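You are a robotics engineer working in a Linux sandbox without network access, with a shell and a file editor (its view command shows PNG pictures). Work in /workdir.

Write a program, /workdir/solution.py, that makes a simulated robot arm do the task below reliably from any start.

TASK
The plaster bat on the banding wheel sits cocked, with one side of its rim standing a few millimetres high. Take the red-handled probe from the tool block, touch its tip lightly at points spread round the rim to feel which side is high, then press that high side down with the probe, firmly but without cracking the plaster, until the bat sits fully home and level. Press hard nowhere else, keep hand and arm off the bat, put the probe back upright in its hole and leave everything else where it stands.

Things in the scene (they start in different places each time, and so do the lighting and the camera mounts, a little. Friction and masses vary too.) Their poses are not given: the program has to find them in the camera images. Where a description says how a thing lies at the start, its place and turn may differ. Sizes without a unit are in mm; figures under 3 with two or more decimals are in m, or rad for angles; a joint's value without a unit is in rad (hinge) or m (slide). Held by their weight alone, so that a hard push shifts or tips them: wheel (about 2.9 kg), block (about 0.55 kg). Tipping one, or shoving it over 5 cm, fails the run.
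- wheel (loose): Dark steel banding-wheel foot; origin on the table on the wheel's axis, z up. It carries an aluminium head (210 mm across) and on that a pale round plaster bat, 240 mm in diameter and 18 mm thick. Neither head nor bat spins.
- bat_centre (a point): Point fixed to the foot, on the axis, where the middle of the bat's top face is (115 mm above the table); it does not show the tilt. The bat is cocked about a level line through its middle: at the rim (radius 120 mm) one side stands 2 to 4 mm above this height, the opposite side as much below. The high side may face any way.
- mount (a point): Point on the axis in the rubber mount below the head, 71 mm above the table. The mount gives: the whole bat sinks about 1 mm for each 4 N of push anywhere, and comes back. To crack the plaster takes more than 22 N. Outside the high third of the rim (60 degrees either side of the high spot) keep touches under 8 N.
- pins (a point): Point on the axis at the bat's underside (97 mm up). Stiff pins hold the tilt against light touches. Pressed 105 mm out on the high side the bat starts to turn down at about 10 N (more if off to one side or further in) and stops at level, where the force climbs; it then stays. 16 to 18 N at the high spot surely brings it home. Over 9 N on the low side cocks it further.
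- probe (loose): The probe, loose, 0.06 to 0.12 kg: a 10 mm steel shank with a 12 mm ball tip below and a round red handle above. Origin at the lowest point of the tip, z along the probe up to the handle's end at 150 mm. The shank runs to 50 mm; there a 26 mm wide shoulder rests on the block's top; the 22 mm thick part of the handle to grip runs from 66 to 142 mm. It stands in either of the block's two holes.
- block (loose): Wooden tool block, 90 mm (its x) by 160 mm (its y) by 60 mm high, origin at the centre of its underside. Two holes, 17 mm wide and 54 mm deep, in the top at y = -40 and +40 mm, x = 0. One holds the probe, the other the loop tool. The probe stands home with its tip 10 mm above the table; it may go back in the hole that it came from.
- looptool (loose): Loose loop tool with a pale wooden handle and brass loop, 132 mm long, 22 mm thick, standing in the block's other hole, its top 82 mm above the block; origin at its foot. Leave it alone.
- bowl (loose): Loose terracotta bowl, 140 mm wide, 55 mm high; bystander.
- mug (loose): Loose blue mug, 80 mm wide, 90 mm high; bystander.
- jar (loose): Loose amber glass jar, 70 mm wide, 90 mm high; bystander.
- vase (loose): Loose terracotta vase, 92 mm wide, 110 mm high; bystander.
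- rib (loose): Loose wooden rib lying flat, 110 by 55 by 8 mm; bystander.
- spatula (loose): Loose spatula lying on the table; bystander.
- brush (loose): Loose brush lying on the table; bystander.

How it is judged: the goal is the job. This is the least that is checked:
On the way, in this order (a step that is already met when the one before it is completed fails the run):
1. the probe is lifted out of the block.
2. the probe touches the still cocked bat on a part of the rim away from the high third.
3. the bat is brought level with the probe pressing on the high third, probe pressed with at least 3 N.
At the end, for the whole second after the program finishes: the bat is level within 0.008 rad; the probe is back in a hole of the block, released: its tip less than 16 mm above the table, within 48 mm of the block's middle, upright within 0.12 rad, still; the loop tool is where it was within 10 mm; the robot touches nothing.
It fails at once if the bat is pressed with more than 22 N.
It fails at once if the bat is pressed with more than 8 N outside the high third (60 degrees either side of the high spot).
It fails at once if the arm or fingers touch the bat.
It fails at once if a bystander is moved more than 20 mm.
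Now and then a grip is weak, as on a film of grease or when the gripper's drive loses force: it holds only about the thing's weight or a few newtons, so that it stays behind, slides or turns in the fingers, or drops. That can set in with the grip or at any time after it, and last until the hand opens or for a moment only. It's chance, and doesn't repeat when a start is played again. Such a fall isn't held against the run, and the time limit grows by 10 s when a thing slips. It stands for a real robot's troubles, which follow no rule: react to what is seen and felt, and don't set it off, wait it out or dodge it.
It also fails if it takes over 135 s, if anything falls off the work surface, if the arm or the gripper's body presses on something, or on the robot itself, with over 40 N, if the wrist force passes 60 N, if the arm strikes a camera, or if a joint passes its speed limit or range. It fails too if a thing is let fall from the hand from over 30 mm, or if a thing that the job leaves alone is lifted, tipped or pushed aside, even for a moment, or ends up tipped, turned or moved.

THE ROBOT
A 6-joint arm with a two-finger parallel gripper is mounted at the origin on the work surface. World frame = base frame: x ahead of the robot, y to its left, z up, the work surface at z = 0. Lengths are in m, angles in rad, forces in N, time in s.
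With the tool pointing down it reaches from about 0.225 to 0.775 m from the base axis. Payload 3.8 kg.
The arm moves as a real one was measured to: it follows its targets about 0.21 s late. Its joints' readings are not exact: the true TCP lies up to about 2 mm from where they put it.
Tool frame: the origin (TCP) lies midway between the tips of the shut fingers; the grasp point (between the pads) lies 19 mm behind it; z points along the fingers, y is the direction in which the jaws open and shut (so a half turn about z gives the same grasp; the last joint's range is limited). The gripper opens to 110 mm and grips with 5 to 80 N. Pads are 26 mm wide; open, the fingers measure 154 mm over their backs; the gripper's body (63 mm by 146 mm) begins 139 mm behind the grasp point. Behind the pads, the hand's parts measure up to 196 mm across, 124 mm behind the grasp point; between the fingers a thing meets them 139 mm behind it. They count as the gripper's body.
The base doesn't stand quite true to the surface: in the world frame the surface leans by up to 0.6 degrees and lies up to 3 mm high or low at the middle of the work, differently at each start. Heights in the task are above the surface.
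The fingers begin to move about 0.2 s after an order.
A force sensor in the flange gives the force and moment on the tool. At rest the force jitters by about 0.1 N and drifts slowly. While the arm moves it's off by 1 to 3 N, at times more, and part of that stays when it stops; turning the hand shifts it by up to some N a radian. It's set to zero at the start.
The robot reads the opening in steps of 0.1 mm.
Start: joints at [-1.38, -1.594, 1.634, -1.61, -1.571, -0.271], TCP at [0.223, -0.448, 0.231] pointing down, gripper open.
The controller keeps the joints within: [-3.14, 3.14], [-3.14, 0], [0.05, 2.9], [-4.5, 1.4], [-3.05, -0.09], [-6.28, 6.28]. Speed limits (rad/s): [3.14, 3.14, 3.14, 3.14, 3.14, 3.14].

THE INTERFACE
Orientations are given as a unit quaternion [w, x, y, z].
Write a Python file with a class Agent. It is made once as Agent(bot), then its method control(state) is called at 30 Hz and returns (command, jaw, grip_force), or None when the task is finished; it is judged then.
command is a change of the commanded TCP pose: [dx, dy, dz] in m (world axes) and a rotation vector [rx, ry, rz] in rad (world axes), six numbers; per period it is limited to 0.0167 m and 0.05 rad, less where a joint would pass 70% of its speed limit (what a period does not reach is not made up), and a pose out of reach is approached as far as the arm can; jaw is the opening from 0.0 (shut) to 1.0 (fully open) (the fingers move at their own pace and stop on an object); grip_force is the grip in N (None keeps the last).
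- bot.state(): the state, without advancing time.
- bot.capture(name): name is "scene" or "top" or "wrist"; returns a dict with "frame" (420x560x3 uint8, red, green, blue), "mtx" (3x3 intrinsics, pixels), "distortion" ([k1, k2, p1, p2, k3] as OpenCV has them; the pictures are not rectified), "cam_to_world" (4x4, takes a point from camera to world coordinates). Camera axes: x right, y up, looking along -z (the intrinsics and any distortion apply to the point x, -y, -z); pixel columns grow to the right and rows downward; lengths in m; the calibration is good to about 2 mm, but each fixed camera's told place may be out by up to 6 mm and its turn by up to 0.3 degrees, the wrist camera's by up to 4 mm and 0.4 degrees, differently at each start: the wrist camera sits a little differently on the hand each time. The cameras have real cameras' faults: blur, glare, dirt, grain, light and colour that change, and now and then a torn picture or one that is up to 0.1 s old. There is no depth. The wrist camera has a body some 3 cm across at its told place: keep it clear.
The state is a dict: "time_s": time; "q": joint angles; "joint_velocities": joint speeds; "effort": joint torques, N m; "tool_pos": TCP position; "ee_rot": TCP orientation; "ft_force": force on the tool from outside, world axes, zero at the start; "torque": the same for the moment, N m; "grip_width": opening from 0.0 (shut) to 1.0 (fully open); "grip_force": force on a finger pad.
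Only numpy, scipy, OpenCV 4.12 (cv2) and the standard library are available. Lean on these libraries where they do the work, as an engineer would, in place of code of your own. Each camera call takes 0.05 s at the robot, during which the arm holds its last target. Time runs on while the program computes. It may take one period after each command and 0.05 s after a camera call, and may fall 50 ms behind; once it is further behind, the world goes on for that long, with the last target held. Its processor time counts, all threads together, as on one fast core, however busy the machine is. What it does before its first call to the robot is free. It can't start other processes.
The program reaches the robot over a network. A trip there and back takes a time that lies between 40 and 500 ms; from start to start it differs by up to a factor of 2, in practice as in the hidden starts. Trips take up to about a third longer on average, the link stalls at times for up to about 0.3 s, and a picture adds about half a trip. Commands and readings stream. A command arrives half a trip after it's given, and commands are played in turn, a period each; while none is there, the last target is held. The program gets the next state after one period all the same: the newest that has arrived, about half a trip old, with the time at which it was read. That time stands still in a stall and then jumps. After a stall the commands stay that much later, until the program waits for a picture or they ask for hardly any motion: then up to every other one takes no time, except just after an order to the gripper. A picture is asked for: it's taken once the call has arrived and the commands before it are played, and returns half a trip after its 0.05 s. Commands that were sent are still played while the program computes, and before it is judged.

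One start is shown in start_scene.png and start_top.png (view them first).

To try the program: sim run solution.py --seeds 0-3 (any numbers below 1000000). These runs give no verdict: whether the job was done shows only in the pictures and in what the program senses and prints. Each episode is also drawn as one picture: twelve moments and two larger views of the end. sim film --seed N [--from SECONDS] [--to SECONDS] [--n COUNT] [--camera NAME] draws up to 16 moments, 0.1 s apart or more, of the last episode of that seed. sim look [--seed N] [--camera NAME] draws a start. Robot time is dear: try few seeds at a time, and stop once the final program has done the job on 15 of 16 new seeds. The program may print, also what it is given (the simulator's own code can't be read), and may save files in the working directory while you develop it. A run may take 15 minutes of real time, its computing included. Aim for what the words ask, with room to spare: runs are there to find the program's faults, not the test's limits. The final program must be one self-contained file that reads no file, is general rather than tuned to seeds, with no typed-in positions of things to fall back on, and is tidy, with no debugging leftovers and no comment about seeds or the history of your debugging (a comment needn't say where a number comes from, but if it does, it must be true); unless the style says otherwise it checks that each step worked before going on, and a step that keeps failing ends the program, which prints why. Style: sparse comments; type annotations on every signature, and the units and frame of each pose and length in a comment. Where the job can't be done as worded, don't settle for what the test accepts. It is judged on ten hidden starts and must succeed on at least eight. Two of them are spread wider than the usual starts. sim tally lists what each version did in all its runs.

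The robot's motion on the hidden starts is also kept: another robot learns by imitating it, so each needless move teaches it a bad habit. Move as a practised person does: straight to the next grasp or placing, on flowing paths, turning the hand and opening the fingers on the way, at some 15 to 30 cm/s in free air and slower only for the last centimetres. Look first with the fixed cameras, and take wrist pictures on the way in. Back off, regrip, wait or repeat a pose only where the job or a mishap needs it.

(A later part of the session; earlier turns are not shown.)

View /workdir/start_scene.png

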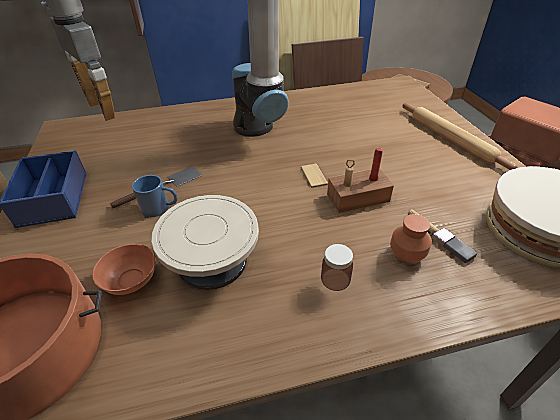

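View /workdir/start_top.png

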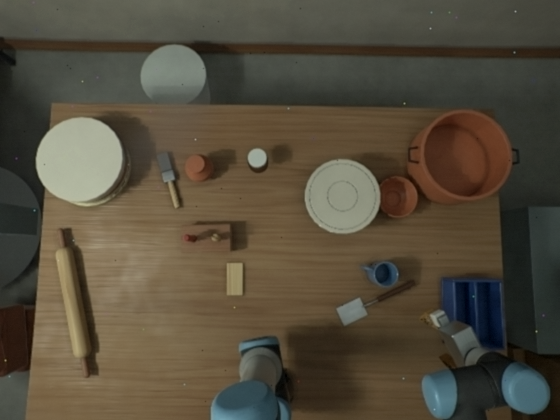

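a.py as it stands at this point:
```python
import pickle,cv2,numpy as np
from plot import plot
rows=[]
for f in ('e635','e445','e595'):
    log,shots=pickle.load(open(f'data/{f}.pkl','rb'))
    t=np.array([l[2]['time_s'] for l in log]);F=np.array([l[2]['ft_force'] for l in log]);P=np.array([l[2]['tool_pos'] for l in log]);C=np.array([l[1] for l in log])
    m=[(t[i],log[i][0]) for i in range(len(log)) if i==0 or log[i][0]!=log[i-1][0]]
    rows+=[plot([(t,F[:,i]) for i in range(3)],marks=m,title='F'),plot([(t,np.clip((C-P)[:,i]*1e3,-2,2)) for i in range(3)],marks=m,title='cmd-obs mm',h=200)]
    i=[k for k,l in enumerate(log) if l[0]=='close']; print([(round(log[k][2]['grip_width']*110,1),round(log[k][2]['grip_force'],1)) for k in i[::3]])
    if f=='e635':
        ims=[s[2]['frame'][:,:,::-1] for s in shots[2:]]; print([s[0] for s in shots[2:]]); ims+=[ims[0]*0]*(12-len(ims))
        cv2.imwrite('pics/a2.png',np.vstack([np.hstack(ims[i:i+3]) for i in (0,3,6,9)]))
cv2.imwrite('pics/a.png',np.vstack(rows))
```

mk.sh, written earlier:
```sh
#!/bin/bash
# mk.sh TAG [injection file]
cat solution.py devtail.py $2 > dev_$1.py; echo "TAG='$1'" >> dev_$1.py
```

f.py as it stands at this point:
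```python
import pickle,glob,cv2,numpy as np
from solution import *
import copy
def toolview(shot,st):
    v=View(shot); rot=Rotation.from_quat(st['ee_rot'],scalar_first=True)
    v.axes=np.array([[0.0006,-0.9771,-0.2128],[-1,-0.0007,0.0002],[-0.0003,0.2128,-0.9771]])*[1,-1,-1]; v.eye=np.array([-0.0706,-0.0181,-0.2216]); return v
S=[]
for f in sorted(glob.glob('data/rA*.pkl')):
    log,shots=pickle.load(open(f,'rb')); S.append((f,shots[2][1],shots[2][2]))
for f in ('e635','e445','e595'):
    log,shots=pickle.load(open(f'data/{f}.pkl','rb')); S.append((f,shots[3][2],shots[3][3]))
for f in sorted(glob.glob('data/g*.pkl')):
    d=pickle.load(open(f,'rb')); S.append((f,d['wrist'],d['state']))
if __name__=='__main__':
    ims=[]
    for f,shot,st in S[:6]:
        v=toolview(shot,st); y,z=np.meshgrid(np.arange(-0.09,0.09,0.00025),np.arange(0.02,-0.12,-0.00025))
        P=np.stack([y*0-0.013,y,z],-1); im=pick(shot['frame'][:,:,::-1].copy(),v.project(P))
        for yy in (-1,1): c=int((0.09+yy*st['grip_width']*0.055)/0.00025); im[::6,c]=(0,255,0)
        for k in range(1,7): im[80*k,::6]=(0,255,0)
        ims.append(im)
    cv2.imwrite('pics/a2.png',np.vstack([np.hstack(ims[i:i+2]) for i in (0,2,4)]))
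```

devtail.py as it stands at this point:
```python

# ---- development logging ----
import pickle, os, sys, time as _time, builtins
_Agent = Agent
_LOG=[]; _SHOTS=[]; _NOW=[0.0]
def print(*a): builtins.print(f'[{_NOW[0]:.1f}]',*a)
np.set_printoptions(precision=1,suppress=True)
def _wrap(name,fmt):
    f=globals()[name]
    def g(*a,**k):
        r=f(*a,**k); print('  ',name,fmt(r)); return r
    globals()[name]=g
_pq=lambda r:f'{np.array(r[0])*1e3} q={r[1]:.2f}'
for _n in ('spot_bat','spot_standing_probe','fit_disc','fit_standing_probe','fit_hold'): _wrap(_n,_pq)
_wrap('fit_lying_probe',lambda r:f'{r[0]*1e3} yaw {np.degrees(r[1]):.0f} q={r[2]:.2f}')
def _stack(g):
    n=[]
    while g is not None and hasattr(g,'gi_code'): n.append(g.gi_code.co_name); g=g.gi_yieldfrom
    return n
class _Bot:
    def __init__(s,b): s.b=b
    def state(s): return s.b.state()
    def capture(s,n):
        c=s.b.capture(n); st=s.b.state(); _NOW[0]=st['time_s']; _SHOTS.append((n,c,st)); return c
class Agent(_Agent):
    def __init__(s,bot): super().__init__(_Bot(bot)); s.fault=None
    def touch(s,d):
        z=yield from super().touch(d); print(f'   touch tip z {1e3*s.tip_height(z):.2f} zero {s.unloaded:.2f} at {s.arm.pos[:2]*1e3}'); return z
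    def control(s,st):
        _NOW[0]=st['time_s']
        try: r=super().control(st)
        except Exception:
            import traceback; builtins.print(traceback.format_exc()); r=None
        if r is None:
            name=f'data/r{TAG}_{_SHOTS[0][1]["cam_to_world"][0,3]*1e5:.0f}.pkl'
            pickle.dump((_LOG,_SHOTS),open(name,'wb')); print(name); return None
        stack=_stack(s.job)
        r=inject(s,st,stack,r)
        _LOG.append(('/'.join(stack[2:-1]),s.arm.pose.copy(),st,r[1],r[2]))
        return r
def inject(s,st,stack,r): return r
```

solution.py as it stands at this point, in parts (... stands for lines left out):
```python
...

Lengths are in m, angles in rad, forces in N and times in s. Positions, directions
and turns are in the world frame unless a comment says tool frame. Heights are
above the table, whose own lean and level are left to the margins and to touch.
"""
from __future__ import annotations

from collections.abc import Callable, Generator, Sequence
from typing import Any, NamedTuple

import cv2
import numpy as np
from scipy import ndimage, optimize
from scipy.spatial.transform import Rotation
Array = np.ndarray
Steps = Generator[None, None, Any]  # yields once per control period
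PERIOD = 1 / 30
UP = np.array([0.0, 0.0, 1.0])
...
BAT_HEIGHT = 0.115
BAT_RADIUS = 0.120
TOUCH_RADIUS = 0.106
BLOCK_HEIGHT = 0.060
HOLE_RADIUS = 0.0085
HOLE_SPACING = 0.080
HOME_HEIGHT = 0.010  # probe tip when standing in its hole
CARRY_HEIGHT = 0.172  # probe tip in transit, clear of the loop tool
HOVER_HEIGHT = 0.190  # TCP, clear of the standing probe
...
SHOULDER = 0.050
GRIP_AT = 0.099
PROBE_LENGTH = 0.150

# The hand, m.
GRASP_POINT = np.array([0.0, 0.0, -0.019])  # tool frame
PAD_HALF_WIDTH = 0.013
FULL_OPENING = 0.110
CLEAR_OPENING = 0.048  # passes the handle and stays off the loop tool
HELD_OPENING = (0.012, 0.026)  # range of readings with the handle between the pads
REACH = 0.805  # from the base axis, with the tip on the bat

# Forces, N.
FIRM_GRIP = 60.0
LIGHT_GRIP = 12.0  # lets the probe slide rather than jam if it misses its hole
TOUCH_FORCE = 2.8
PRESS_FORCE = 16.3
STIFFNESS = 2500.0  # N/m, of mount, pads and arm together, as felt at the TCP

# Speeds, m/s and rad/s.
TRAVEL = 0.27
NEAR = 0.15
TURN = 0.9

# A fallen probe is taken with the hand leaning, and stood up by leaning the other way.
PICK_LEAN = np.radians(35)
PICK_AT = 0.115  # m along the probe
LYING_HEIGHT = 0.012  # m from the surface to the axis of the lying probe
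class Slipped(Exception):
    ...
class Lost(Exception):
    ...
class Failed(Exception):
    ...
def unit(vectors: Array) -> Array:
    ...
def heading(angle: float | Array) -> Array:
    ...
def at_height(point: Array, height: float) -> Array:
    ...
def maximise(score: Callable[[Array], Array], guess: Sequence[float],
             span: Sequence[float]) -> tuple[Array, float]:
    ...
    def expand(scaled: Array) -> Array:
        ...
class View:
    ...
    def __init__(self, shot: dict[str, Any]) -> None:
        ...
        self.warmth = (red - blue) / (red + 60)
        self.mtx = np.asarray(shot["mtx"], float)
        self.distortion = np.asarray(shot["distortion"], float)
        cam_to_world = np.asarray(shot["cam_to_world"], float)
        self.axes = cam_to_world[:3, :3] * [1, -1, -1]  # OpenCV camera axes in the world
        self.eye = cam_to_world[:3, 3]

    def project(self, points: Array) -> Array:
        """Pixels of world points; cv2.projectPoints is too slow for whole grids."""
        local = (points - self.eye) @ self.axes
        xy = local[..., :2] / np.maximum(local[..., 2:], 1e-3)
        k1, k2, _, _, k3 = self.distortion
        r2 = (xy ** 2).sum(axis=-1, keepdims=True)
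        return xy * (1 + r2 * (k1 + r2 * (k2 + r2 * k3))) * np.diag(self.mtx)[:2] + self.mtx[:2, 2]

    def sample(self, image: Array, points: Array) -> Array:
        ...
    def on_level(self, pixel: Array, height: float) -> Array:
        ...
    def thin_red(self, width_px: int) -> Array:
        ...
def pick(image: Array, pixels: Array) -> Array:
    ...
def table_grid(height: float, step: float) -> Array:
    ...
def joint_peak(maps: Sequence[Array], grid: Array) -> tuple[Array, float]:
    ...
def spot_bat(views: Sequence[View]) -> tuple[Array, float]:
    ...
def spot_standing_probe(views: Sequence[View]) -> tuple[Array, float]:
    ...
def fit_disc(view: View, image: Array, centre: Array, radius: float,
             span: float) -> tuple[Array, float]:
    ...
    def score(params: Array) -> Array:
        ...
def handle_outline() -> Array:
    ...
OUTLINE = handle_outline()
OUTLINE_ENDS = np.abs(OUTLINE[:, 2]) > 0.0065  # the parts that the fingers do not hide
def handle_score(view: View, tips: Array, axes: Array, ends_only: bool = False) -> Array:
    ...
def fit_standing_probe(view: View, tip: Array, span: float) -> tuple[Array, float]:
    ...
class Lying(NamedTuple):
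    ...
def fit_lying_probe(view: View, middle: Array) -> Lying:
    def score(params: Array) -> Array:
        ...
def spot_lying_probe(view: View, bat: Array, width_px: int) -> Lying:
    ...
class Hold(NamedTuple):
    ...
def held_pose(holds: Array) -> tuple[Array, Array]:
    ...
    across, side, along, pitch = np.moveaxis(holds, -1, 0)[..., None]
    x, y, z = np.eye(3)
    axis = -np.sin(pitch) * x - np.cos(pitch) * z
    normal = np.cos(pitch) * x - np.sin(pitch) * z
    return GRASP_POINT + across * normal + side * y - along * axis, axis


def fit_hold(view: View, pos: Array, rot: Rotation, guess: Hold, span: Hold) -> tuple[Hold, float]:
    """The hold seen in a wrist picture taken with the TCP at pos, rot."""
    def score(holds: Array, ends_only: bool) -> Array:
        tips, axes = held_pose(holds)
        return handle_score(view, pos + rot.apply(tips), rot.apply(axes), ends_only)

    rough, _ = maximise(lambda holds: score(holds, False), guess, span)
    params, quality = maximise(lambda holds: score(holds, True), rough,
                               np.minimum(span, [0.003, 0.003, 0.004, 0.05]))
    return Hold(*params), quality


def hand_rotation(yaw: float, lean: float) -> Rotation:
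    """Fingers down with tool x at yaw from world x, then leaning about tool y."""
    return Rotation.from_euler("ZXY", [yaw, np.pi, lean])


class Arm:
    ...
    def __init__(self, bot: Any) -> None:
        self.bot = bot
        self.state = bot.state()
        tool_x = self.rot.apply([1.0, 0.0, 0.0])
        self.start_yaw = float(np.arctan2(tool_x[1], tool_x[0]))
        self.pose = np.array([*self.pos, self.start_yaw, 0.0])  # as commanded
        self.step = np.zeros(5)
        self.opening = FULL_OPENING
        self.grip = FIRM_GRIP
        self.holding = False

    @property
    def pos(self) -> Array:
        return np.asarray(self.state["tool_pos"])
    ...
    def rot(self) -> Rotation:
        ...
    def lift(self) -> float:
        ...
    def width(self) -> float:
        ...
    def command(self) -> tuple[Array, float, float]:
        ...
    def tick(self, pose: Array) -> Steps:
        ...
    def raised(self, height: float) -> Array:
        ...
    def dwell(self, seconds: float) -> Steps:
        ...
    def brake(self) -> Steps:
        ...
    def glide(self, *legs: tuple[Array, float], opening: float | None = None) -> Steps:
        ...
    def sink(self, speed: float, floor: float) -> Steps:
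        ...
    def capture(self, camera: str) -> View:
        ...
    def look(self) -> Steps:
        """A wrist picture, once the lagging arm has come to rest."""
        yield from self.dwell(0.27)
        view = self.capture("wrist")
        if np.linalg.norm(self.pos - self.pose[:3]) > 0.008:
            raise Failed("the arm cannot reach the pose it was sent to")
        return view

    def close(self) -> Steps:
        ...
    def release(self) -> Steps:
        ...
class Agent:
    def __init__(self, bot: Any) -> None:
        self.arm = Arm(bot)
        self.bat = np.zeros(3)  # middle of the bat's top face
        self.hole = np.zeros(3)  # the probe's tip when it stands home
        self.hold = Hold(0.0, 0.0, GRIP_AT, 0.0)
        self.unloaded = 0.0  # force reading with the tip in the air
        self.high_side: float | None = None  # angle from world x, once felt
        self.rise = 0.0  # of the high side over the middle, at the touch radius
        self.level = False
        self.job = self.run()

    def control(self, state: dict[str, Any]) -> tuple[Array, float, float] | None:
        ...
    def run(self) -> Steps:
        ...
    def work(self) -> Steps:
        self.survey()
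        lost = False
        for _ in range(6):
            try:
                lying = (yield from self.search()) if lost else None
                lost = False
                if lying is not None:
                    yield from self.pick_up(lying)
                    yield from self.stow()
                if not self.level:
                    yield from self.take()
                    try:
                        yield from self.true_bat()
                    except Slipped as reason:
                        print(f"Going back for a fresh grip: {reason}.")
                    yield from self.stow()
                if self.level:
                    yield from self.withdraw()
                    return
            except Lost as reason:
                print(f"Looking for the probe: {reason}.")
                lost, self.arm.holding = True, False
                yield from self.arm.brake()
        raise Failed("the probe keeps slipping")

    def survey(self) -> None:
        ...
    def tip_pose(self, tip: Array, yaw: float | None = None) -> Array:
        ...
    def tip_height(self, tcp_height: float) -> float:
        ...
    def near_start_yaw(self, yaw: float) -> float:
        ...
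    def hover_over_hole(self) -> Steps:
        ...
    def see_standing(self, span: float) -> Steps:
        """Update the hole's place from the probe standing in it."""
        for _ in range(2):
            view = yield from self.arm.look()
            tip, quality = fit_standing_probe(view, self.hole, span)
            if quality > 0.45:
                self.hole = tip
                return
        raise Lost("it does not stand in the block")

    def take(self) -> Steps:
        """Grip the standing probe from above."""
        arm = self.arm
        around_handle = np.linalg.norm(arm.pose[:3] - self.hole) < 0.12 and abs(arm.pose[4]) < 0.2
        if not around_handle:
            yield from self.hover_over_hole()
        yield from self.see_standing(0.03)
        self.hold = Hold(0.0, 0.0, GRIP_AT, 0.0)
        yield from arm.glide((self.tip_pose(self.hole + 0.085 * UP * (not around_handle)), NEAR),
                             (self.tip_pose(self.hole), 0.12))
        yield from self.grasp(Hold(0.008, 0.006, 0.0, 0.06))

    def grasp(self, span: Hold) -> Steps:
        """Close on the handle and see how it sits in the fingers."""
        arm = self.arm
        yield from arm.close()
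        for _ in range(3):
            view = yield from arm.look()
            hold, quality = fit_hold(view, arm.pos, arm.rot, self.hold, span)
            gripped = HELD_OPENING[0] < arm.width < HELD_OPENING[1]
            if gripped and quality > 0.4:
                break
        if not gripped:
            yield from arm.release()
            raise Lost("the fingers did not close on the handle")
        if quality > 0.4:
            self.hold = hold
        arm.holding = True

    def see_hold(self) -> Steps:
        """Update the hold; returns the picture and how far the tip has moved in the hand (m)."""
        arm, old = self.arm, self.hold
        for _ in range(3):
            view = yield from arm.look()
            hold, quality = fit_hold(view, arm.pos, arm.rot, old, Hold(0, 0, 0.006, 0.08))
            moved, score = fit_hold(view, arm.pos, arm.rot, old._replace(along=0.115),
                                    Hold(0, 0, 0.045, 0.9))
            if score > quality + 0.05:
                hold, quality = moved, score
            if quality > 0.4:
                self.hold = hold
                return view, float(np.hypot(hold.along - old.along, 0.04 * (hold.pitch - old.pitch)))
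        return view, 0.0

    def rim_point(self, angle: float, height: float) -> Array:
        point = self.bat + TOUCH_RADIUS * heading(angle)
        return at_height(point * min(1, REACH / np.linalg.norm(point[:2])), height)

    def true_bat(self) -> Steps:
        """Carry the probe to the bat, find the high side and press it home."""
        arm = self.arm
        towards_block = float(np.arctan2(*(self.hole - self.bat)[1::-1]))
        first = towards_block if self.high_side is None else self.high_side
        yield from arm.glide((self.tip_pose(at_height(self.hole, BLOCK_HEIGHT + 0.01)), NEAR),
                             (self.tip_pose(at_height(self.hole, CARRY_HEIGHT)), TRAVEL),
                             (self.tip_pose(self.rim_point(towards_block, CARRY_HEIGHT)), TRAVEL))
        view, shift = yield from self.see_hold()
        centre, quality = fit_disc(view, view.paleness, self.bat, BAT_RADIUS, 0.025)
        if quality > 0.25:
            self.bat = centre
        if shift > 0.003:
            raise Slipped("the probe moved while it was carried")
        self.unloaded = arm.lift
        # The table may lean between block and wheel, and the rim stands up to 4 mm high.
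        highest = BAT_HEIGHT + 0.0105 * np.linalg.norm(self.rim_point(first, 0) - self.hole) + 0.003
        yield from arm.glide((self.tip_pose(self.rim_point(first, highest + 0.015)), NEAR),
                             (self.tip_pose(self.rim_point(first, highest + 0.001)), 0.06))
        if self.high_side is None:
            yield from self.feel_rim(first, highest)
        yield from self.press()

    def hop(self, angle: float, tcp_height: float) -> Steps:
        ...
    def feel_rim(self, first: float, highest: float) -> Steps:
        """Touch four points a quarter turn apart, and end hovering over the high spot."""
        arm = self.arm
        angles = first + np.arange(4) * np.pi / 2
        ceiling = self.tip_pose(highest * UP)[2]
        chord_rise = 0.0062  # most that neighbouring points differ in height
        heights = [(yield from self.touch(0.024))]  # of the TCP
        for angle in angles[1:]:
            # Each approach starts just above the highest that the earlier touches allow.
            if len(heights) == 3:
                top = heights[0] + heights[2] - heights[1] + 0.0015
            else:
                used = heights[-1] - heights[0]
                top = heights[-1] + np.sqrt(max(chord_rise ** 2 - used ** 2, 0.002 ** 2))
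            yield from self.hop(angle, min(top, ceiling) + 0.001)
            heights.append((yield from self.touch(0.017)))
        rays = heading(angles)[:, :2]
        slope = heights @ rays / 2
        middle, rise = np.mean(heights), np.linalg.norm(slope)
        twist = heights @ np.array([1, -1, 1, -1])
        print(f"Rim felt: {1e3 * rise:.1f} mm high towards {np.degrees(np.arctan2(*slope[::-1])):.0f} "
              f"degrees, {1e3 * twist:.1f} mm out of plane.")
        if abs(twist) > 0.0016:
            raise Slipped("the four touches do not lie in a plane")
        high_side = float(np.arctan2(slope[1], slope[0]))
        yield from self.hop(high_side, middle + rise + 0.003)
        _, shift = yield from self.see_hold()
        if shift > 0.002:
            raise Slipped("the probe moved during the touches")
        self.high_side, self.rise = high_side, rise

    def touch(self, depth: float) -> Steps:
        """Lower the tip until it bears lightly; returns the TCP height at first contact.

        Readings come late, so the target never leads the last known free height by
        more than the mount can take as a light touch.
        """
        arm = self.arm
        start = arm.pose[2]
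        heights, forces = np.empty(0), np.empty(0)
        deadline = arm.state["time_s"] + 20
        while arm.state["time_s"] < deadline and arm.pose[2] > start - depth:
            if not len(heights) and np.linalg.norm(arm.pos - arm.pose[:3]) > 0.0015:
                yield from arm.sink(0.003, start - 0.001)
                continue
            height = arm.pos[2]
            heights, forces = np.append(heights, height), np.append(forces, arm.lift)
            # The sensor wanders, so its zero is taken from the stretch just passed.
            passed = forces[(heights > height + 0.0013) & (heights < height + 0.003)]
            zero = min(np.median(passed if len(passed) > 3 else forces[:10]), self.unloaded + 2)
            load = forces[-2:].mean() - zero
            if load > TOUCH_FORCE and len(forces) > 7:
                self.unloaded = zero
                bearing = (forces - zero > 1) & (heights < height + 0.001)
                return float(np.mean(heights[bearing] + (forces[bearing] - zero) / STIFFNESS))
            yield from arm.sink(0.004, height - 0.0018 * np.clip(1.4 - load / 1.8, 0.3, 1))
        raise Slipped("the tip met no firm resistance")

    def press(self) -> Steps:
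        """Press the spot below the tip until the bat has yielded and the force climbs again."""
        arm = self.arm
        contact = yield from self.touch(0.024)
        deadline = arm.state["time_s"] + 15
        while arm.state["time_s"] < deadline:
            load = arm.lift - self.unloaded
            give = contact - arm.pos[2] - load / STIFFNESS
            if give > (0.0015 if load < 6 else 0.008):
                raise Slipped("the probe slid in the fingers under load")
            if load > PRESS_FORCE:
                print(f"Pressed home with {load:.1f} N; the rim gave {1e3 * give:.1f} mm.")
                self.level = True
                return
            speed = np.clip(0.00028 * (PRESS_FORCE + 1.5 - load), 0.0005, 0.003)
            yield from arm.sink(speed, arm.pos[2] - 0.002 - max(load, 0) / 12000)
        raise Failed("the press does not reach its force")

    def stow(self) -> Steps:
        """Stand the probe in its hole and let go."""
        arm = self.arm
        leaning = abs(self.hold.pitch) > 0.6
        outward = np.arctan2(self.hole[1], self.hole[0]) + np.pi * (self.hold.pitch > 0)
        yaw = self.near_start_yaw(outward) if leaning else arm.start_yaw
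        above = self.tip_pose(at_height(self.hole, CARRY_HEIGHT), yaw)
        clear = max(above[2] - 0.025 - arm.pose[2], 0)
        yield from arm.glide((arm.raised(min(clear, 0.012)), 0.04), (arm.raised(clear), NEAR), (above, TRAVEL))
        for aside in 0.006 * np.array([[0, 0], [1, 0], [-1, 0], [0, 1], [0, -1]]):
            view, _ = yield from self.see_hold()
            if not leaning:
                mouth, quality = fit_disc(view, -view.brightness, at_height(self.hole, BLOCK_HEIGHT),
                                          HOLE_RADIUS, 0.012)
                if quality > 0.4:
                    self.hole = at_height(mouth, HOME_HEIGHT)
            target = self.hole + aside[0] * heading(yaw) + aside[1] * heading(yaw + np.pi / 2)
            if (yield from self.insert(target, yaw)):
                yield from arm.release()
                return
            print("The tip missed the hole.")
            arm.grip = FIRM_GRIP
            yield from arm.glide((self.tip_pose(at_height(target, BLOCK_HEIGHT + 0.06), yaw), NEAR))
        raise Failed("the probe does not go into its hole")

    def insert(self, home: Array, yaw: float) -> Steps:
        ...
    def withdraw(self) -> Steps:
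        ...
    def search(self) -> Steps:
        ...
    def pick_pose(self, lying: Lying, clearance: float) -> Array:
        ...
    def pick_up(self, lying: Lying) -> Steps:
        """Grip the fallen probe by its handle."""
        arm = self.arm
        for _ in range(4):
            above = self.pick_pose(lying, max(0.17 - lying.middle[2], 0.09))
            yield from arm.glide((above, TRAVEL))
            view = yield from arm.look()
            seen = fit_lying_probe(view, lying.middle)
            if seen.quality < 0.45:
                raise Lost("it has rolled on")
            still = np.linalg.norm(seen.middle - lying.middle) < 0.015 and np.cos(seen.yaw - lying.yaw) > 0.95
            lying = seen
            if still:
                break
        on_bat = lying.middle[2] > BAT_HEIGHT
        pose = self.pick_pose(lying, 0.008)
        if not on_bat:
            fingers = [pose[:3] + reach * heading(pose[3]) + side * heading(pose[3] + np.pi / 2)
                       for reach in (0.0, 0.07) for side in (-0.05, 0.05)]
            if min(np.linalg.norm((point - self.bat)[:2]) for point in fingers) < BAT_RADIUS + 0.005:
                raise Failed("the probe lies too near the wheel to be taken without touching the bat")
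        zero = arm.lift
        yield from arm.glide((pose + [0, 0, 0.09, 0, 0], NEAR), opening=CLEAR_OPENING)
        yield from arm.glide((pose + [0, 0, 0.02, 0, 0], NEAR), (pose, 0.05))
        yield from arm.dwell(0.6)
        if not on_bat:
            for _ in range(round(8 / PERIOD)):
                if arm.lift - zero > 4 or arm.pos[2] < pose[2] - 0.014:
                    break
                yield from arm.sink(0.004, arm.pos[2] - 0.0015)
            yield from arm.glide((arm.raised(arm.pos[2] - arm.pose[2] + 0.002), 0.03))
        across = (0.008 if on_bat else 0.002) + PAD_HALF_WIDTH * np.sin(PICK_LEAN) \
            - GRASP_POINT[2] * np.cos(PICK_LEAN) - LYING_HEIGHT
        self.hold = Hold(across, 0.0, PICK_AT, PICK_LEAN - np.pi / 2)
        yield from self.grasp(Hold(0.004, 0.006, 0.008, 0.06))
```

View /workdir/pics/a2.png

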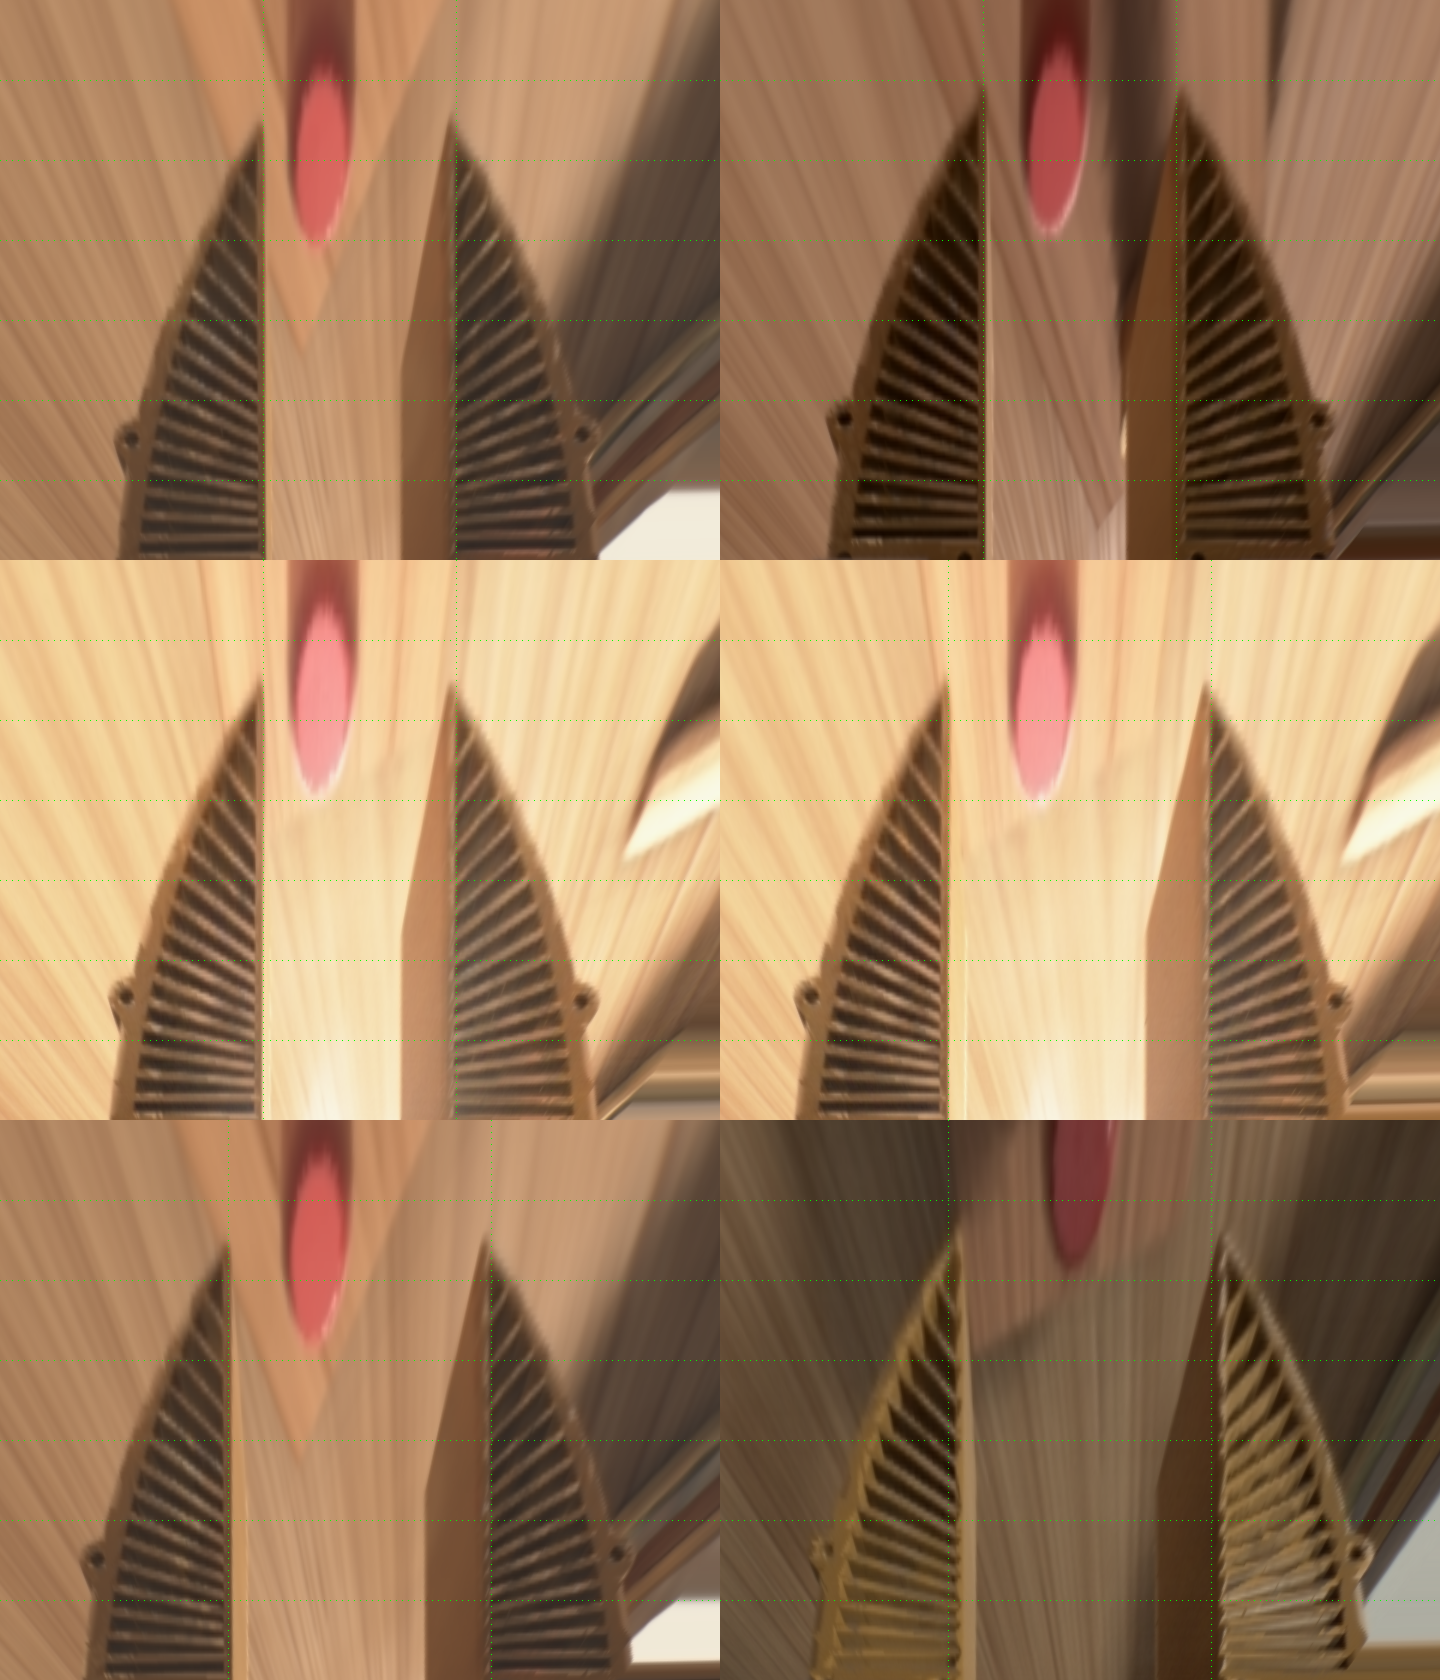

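```bash
cd /workdir; cat > f2.py <<'E'
from f import *
def jaw_middle(view,opening):
    step=0.00025
    y,z=np.meshgrid(np.arange(-0.08,0.08,step),np.arange(-0.11,-0.05,0.0005))
    face=view.sample(view.brightness,np.stack([np.full_like(y,-PAD_HALF_WIDTH),y,z],-1))
    ribs=np.abs(ndimage.gaussian_filter1d(face,1.0,axis=0,order=2)).mean(0)
    edge=ndimage.gaussian_filter1d(np.log(ribs+0.3*ribs.max()),0.001/step,order=1)
    r=[]
    for s in (-1,1):
        near=np.abs(y[0]-s*(opening/2+0.001))<0.007
        k=np.argmax(s*edge[near]); r.append((y[0][near][k],s*edge[near][k]))
    return (r[0][0]+r[1][0])/2*1e3,(r[1][0]-r[0][0]-opening)*1e3,r[0][1],r[1][1]
for f,shot,st in S: print(f,np.round(jaw_middle(toolview(shot,st),st['grip_width']*0.11),3))
E
python3 f2.py
```

```text
data/rA_44278.pkl [-0.875  1.718  0.101  0.079]
data/rA_44524.pkl [0.375 4.218 0.098 0.097]
data/rA_45136.pkl [-1.375  2.218  0.103  0.086]
e635 [-1.5    1.55   0.101  0.079]
e445 [-1.     1.05   0.097  0.077]
e595 [ 1.75  -0.95   0.098  0.081]
data/g00_1186.pkl [0.375 4.75  0.083 0.083]
data/g01_1185.pkl [-0.875 -1.25   0.069  0.067]
data/g02_1187.pkl [ 1.375 -1.25   0.089  0.07 ]
data/g03_1182.pkl [-1.5    0.     0.097  0.077]
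data/g04_1855.pkl [0.5   6.    0.074 0.075]
data/g05_1859.pkl [-0.5    8.5    0.085  0.062]
data/g06_1913.pkl [-0.875  3.75   0.065  0.071]
data/g07_1917.pkl [1.25  4.    0.071 0.074]
```

```bash
cd /workdir; python3 - <<'E'
s=open('solution.py').read()
def rep(a,b):
    global s
    assert s.count(a)==1,(s.count(a),a)
    s=s.replace(a,b)
rep("from collections.abc","import copy\nfrom collections.abc")
rep('''    def project(self, points''','''    def from_pose(self, axes: Array, eye: Array) -> View:
        """The same picture with the camera's pose given in another frame."""
        view = copy.copy(self)
        view.axes, view.eye = axes, eye
        return view

    def project(self, points''')
rep('''def fit_hold(view: View, pos: Array, rot: Rotation, guess: Hold, span: Hold) -> tuple[Hold, float]:
    """The hold seen in a wrist picture taken with the TCP at pos, rot."""
    def score(holds: Array, ends_only: bool) -> Array:
        tips, axes = held_pose(holds)
        return handle_score(view, pos + rot.apply(tips), rot.apply(axes), ends_only)
''','''def fit_hold(view: View, guess: Hold, span: Hold) -> tuple[Hold, float]:
    """The hold seen in a wrist picture that is posed in the tool frame."""
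    def score(holds: Array, ends_only: bool) -> Array:
        return handle_score(view, *held_pose(holds), ends_only)
''')
rep('''def hand_rotation(''','''def jaw_middle(view: View, opening: float) -> float:
    """Tool y (m) at which a wrist picture, posed in the tool frame, shows the middle of the jaws."""
    y, z = np.meshgrid(np.arange(-0.04, 0.04, 0.00025), np.arange(-0.11, -0.05, 0.0005))
    face = view.sample(view.brightness, np.stack([np.full_like(y, -PAD_HALF_WIDTH), y, z], axis=-1))
    # The fingers' ribs end in a sharp line beside each pad.
    ribs = np.abs(ndimage.gaussian_filter1d(face, 1.0, axis=0, order=2)).mean(axis=0)
    onset = ndimage.gaussian_filter1d(np.log(ribs + 0.3 * ribs.max()), 4.0, order=1)
    borders = [y[0, np.argmax(sign * onset * (np.abs(y[0] - sign * (opening / 2 + 0.001)) < 0.007))]
               for sign in (-1, 1)]
    return float(np.clip(np.mean(borders) + RIB_OFFSET, -0.004, 0.004))


def hand_rotation(''')
rep('''FULL_OPENING = 0.110
''','''RIB_OFFSET = 0.001  # tool y from the middle between the fingers' ribs, as seen, to the jaws' middle
FULL_OPENING = 0.110
''')
rep('''        self.holding = False

    @property
    def pos''','''        self.holding = False
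        self.mount = (np.eye(3), np.zeros(3))  # wrist camera's axes and place (m), tool frame

    @property
    def pos''')
rep('''        yield from self.dwell(0.27)
        view = self.capture("wrist")
        if np.linalg.norm(self.pos - self.pose[:3]) > 0.008:
            raise Failed("the arm cannot reach the pose it was sent to")
        return view
''','''        for _ in range(4):
            yield from self.dwell(0.27)
            view = self.capture("wrist")
            if np.linalg.norm(self.pos - self.pose[:3]) < 0.005:
                return view
        raise Failed("the arm cannot reach the pose it was sent to")

    def note_mount(self, view: View) -> None:
        """Take the wrist camera's pose on the hand from a picture made at rest."""
        self.mount = (self.rot.as_matrix().T @ view.axes, self.rot.inv().apply(view.eye - self.pos))

    def in_tool_frame(self, view: View) -> View:
        return view.from_pose(*self.mount)
''')
rep('''        self.rise = 0.0  # of the high side over the middle, at the touch radius
''','''        self.middle_of_jaws: float | None = None  # tool y as the wrist camera shows it, m
        self.may_be_level = False  # a press has been hard enough to move the bat
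''')
rep('''                        print(f"Going back for a fresh grip: {reason}.")
''','''                        print(f"Going back for a fresh grip: {reason}.")
                    except Failed:
                        yield from self.stow()
                        yield from self.withdraw()
                        raise
''')
rep('''                self.hole = tip
                return
''','''                self.hole = tip
                return view
''')
rep('''        yield from self.see_standing(0.03)
        self.hold = Hold(0.0, 0.0, GRIP_AT, 0.0)
''','''        view = yield from self.see_standing(0.03)
        if self.middle_of_jaws is None:
            arm.note_mount(view)
            self.middle_of_jaws = jaw_middle(arm.in_tool_frame(view), arm.width)
        self.hold = Hold(0.0, self.middle_of_jaws, GRIP_AT, 0.0)
''')
rep('''        yield from self.grasp(Hold(0.008, 0.006, 0.0, 0.06))
''','''        yield from self.grasp(Hold(0.008, 0.005, 0.0, 0.06))
        self.middle_of_jaws = self.hold.side
''')
rep('''            hold, quality = fit_hold(view, arm.pos, arm.rot, self.hold, span)
''','''            arm.note_mount(view)
            hold, quality = fit_hold(arm.in_tool_frame(view), self.hold, span)
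''')
rep('''            hold, quality = fit_hold(view, arm.pos, arm.rot, old, Hold(0, 0, 0.006, 0.08))
            moved, score = fit_hold(view, arm.pos, arm.rot, old._replace(along=0.115),
                                    Hold(0, 0, 0.045, 0.9))
''','''            in_hand = arm.in_tool_frame(view)
            hold, quality = fit_hold(in_hand, old, Hold(0, 0, 0.006, 0.08))
            moved, score = fit_hold(in_hand, old._replace(along=0.115), Hold(0, 0, 0.045, 0.9))
''')
rep('''        return view, 0.0

''','''        return view, 0.0

    def check_hold(self) -> Steps:
        _, shift = yield from self.see_hold()
        if shift > 0.002:
            raise Slipped("the probe moved during the touches")

''')
rep('''        if self.high_side is None:
            yield from self.feel_rim(first, highest)
        yield from self.press()
''','''        for _ in range(2):
            if self.high_side is None:
                yield from self.feel_rim(first, highest)
            self.level = yield from self.press()
            if self.level:
                return
            print("The bat did not settle; feeling the rim again.")
            first, self.high_side = self.high_side, None
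            yield from arm.glide((arm.raised(0.016), 0.04))
        raise Failed("the bat does not go home")
''')
rep('''        _, shift = yield from self.see_hold()
        if shift > 0.002:
            raise Slipped("the probe moved during the touches")
        self.high_side, self.rise = high_side, rise
''','''        yield from self.check_hold()
        self.high_side = high_side
''')
rep('''                self.unloaded = zero
''','''                # A zero that has risen may be the probe sliding up through a weak grip.
                if zero - np.median(forces[:30]) > 1.5:
                    yield from self.check_hold()
                self.unloaded = zero
''')
rep("height - 0.0018 * np.clip","height - 0.0016 * np.clip")
i=s.index('    def press(self)'); j=s.index('    def stow(self)')
s=s[:i]+'''    def press(self) -> Steps:
        """Press the spot below the tip; returns whether the bat yielded and then came to its stop."""
        arm = self.arm
        contact = yield from self.touch(0.024)
        pressed_before = self.may_be_level
        depths, loads = np.empty(0), np.empty(0)
        deadline = arm.state["time_s"] + 20
        while arm.state["time_s"] < deadline:
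            depths = np.append(depths, contact - arm.pos[2])
            loads = np.append(loads, arm.lift - self.unloaded)
            load = loads[-3:].mean()
            give = depths[-3:].mean() - load / STIFFNESS
            if give > (0.0015 if load < 6 else 0.008) or load < loads.max() - 3.5:
                raise Slipped("the probe slid in the fingers under load")
            self.may_be_level |= load > 9
            if load > PRESS_FORCE:
                last = depths > depths[-1] - 0.001
                stopped = np.polyfit(depths[last], loads[last], 1)[0] > 0.5 * STIFFNESS
                if stopped and (give > 0.0008 or pressed_before):
                    print(f"Pressed home with {load:.1f} N; the rim gave {1e3 * give:.1f} mm.")
                    return True
                if load > PRESS_LIMIT:
                    break
            # Slow down as the force nears its goal; the arm itself gives under load.
            speed = np.clip(0.00028 * (PRESS_FORCE + 1.5 - load), 0.0005, 0.003)
            yield from arm.sink(speed, arm.pos[2] - 0.002 - max(load, 0) / 12000)
        return False

'''+s[j:]
rep("PRESS_FORCE = 16.3\n","PRESS_FORCE = 16.3\nPRESS_LIMIT = 18.5\n")
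rep("STIFFNESS = 2500.0","STIFFNESS = 2700.0")
rep("self.hold = Hold(across, 0.0, PICK_AT, PICK_LEAN - np.pi / 2)\n        yield from self.grasp(Hold(0.004, 0.006, 0.008, 0.06))","self.hold = Hold(across, self.hold.side, PICK_AT, PICK_LEAN - np.pi / 2)\n        yield from self.grasp(Hold(0.004, 0.002, 0.008, 0.06))")
open('solution.py','w').write(s)
d=open('devtail.py').read()
d=d.replace("def _stack","_wrap('jaw_middle',lambda r:f'{r*1e3:.2f}')\ndef _stack")
d=d.replace("        stack=_stack(s.job)","        if st['time_s']>131 and not getattr(s,'saved',0): s.saved=1; pickle.dump((_LOG,_SHOTS),open(f'data/r{TAG}_late.pkl','wb'))\n        stack=_stack(s.job)")
open('devtail.py','w').write(d)
E
./mk.sh B; time sim run dev_B.py --seeds 0,1,4,5 2>&1 | tee outB.txt
```

```text
seed 0: ran (53.06 s, 0.16 s of it while the program computed)
  peaks (forces smoothed over 0.04 s; joint_speed as a share of its limit): {'wrist_N': 16.51, 'joint_speed': 0.25}
  printed:
    [1.1]    spot_bat [ 635. -170.  115.] q=0.30
    [1.1]    spot_standing_probe [476. 272.  10.] q=0.13
    [5.3]    fit_standing_probe [468.9 267.7  10. ] q=0.83
    [5.3]    jaw_middle -0.87
    [8.0]    fit_hold [ 0.9  0.2 99.  -5.3] q=0.74
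    [11.6]    fit_hold [ 0.9  0.2 98.7  0.5] q=0.72
    [11.6]    fit_hold [ 0.9  0.2 98.7  1.5] q=0.72
    [11.6]    fit_disc [ 635.8 -169.1  115. ] q=0.59
    [16.7]    touch tip z 115.28 zero -0.92 at [598.4 -70.9]
    [24.6]    touch tip z 109.74 zero -0.70 at [ 536.9 -207.7]
    [28.4]    touch tip z 111.17 zero -1.33 at [ 673.6 -269.2]
    [32.7]    touch tip z 116.48 zero -0.61 at [ 735.1 -132.5]
    [32.7] Rim felt: 3.9 mm high towards 52 degrees, 0.2 mm out of plane.
    [34.7]    fit_hold [ 0.9  0.2 98.2  7.5] q=0.79
    [34.7]    fit_hold [ 0.9  0.2 98.2  7. ] q=0.79
    [36.9]    touch tip z 117.55 zero -0.50 at [701.1 -86.4]
    [41.9] Pressed home with 16.4 N; the rim gave 3.5 mm.
    [45.3]    fit_hold [ 0.9  0.2 98.5  4.6] q=0.90
    [45.3]    fit_hold [ 0.9  0.2 98.5  3.9] q=0.90
    [45.3]    fit_disc [469.6 269.1  60. ] q=0.90
    [51.6]    fit_standing_probe [470.  267.7  10. ] q=0.83
    [51.6] Done: the bat is level and the probe is back in its hole.
    [51.6] data/rB_45136.pkl
seed 1: ran (55.85 s, 0.12 s of it while the program computed)
  peaks (forces smoothed over 0.04 s; joint_speed as a share of its limit): {'wrist_N': 17.2, 'joint_speed': 0.27}
  printed:
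    [1.1]    spot_bat [ 595. -110.  115.] q=0.29
    [1.1]    spot_standing_probe [460. 440.  10.] q=0.24
    [6.0]    fit_standing_probe [465.3 436.1  10. ] q=0.74
    [6.0]    jaw_middle 2.50
    [8.7]    fit_hold [-0.3  4.4 99.   5.4] q=0.74
    [12.6]    fit_hold [-0.3  4.4 99.4  4.2] q=0.71
    [12.6]    fit_hold [-0.3  4.4 99.3  4.6] q=0.71
    [12.6]    fit_disc [ 587.2 -110.7  115. ] q=0.64
    [18.1]    touch tip z 115.82 zero -0.25 at [558.9  -9.6]
    [24.8]    touch tip z 113.71 zero -0.18 at [ 480.2 -137.3]
    [31.5]    touch tip z 111.21 zero -0.58 at [ 607.9 -215.9]
    [35.5]    touch tip z 113.13 zero -0.64 at [686.5 -88.3]
    [35.5] Rim felt: 2.3 mm high towards 111 degrees, 0.2 mm out of plane.
    [38.2]    fit_hold [-0.3  4.4 99.2  6.7] q=0.75
    [38.2]    fit_hold [-0.3  4.4 99.2  8.2] q=0.75
    [40.4]    touch tip z 116.01 zero -0.29 at [546.2 -13.5]
    [44.5] Pressed home with 16.3 N; the rim gave 2.5 mm.
    [48.1]    fit_hold [-0.3  4.4 99.   5.4] q=0.70
    [48.1]    fit_hold [ -0.3   4.4 120.8  80.4] q=0.67
    [48.1]    fit_disc [466.  435.2  60. ] q=0.90
    [54.3]    fit_standing_probe [465.9 434.8  10. ] q=0.76
    [54.3] Done: the bat is level and the probe is back in its hole.
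    [54.3] data/rB_44432.pkl
seed 4: ran (47.58 s, 0.12 s of it while the program computed)
  peaks (forces smoothed over 0.04 s; joint_speed as a share of its limit): {'wrist_N': 15.46, 'joint_speed': 0.3}
  printed:
    [0.7]    spot_bat [610. -25. 115.] q=0.30
    [0.7]    spot_standing_probe [368. 372.  10.] q=0.25
    [5.2]    fit_standing_probe [369.8 368.4  10. ] q=0.75
    [5.2]    jaw_middle 1.50
    [7.6]    fit_hold [-0.4  1.5 99.   9. ] q=0.79
    [10.9]    fit_hold [-0.4  1.5 99.7  8.2] q=0.73
    [10.9]    fit_hold [-0.4  1.5 99.7  8.3] q=0.73
    [10.9]    fit_disc [615.8 -29.7 115. ] q=0.65
    [15.7]    touch tip z 113.97 zero -0.33 at [559.4  59.8]
    [21.5]    touch tip z 110.95 zero -0.15 at [524.1 -86. ]
    [25.4]    touch tip z 113.44 zero -0.57 at [ 669.9 -121.2]
    [28.7]    touch tip z 116.83 zero -0.77 at [705.1  24.5]
    [28.7] Rim felt: 2.9 mm high towards 37 degrees, -0.4 mm out of plane.
    [30.1]    fit_hold [-0.4  1.5 99.  13.4] q=0.72
    [30.1]    fit_hold [-0.4  1.5 99.2 13.4] q=0.72
    [31.8]    touch tip z 117.48 zero -1.39 at [699.8  32.4]
    [37.0] Pressed home with 16.4 N; the rim gave 3.3 mm.
    [40.4]    fit_hold [-0.4  1.5 99.1 10. ] q=0.77
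    [40.4]    fit_hold [-0.4  1.5 99.1 10.2] q=0.77
    [40.4]    fit_disc [369.8 368.8  60. ] q=0.93
    [46.1]    fit_standing_probe [369.6 368.2  10. ] q=0.76
    [46.1] Done: the bat is level and the probe is back in its hole.
    [46.1] data/rB_44230.pkl
seed 5: ran (62.39 s, 0.53 s of it while the program computed)
  peaks (forces smoothed over 0.04 s; joint_speed as a share of its limit): {'wrist_N': 16.31, 'joint_speed': 0.22}
  printed:
    [0.8]    spot_bat [595. -85. 115.] q=0.30
    [0.8]    spot_standing_probe [576. 272.  10.] q=0.18
    [5.2]    fit_standing_probe [573.8 265.9  10. ] q=0.69
    [5.2]    jaw_middle 0.63
    [7.7]    fit_hold [ 0.2  1.1 99.  21.2] q=0.70
    [10.7]    fit_hold [  0.2   1.1 102.1 -22. ] q=0.59
    [10.7]    fit_hold [  0.2   1.1 102.2 -22.1] q=0.59
    [10.7]    fit_disc [586.7 -87.  115. ] q=0.69
    [10.7] Going back for a fresh grip: the probe moved while it was carried.
    [12.9]    fit_hold [ 0.2  1.1 99.4 17.2] q=0.68
    [12.9]    fit_hold [ 0.2  1.1 99.3 17.5] q=0.68
    [12.9]    fit_disc [574.3 266.4  60. ] q=0.91
    [17.8]    fit_standing_probe [573.6 264.2  10. ] q=0.63
    [19.5]    fit_hold [-0.1  1.  99.  25. ] q=0.69
    [22.5]    fit_hold [ -0.1   1.  101.6  -9.8] q=0.59
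    [22.5]    fit_hold [ -0.1   1.  101.9 -13.5] q=0.59
    [22.5]    fit_disc [586.6 -87.2 115. ] q=0.69
    [28.6]    touch tip z 109.40 zero -0.31 at [581.3  19.3]
    [33.1]    touch tip z 111.11 zero -0.24 at [479.3 -90.6]
    [39.3]    touch tip z 108.62 zero -0.50 at [ 589.2 -192.6]
    [42.9]    touch tip z 107.00 zero -0.47 at [691.2 -82.7]
    [42.9] Rim felt: 2.1 mm high towards 171 degrees, -0.1 mm out of plane.
    [45.7]    fit_hold [ -0.1   1.  100.1  14.1] q=0.63
    [45.7]    fit_hold [ -0.1   1.   69.5 210.3] q=0.32
    [47.5]    touch tip z 112.83 zero -0.71 at [480.4 -70.8]
    [51.9] Pressed home with 16.3 N; the rim gave 2.7 mm.
    [54.8]    fit_hold [-0.1  1.  99.4 21.7] q=0.68
    [54.8]    fit_hold [-0.1  1.  99.6 20.7] q=0.68
    [54.8]    fit_disc [574. 266.  60.] q=0.91
    [60.9]    fit_standing_probe [573.5 263.3  10. ] q=0.70
    [60.9] Done: the bat is level and the probe is back in its hole.
    [60.9] data/rB_44382.pkl
seed 0 drawn, picture: /workdir/pics/film_19_0.png
seed 1 drawn, picture: /workdir/pics/film_19_1.png
seed 4 drawn, picture: /workdir/pics/film_19_4.png
seed 5 drawn, picture: /workdir/pics/film_19_5.png
4 run

real	3m37.788s
user	0m0.079s
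sys	0m0.026s
```

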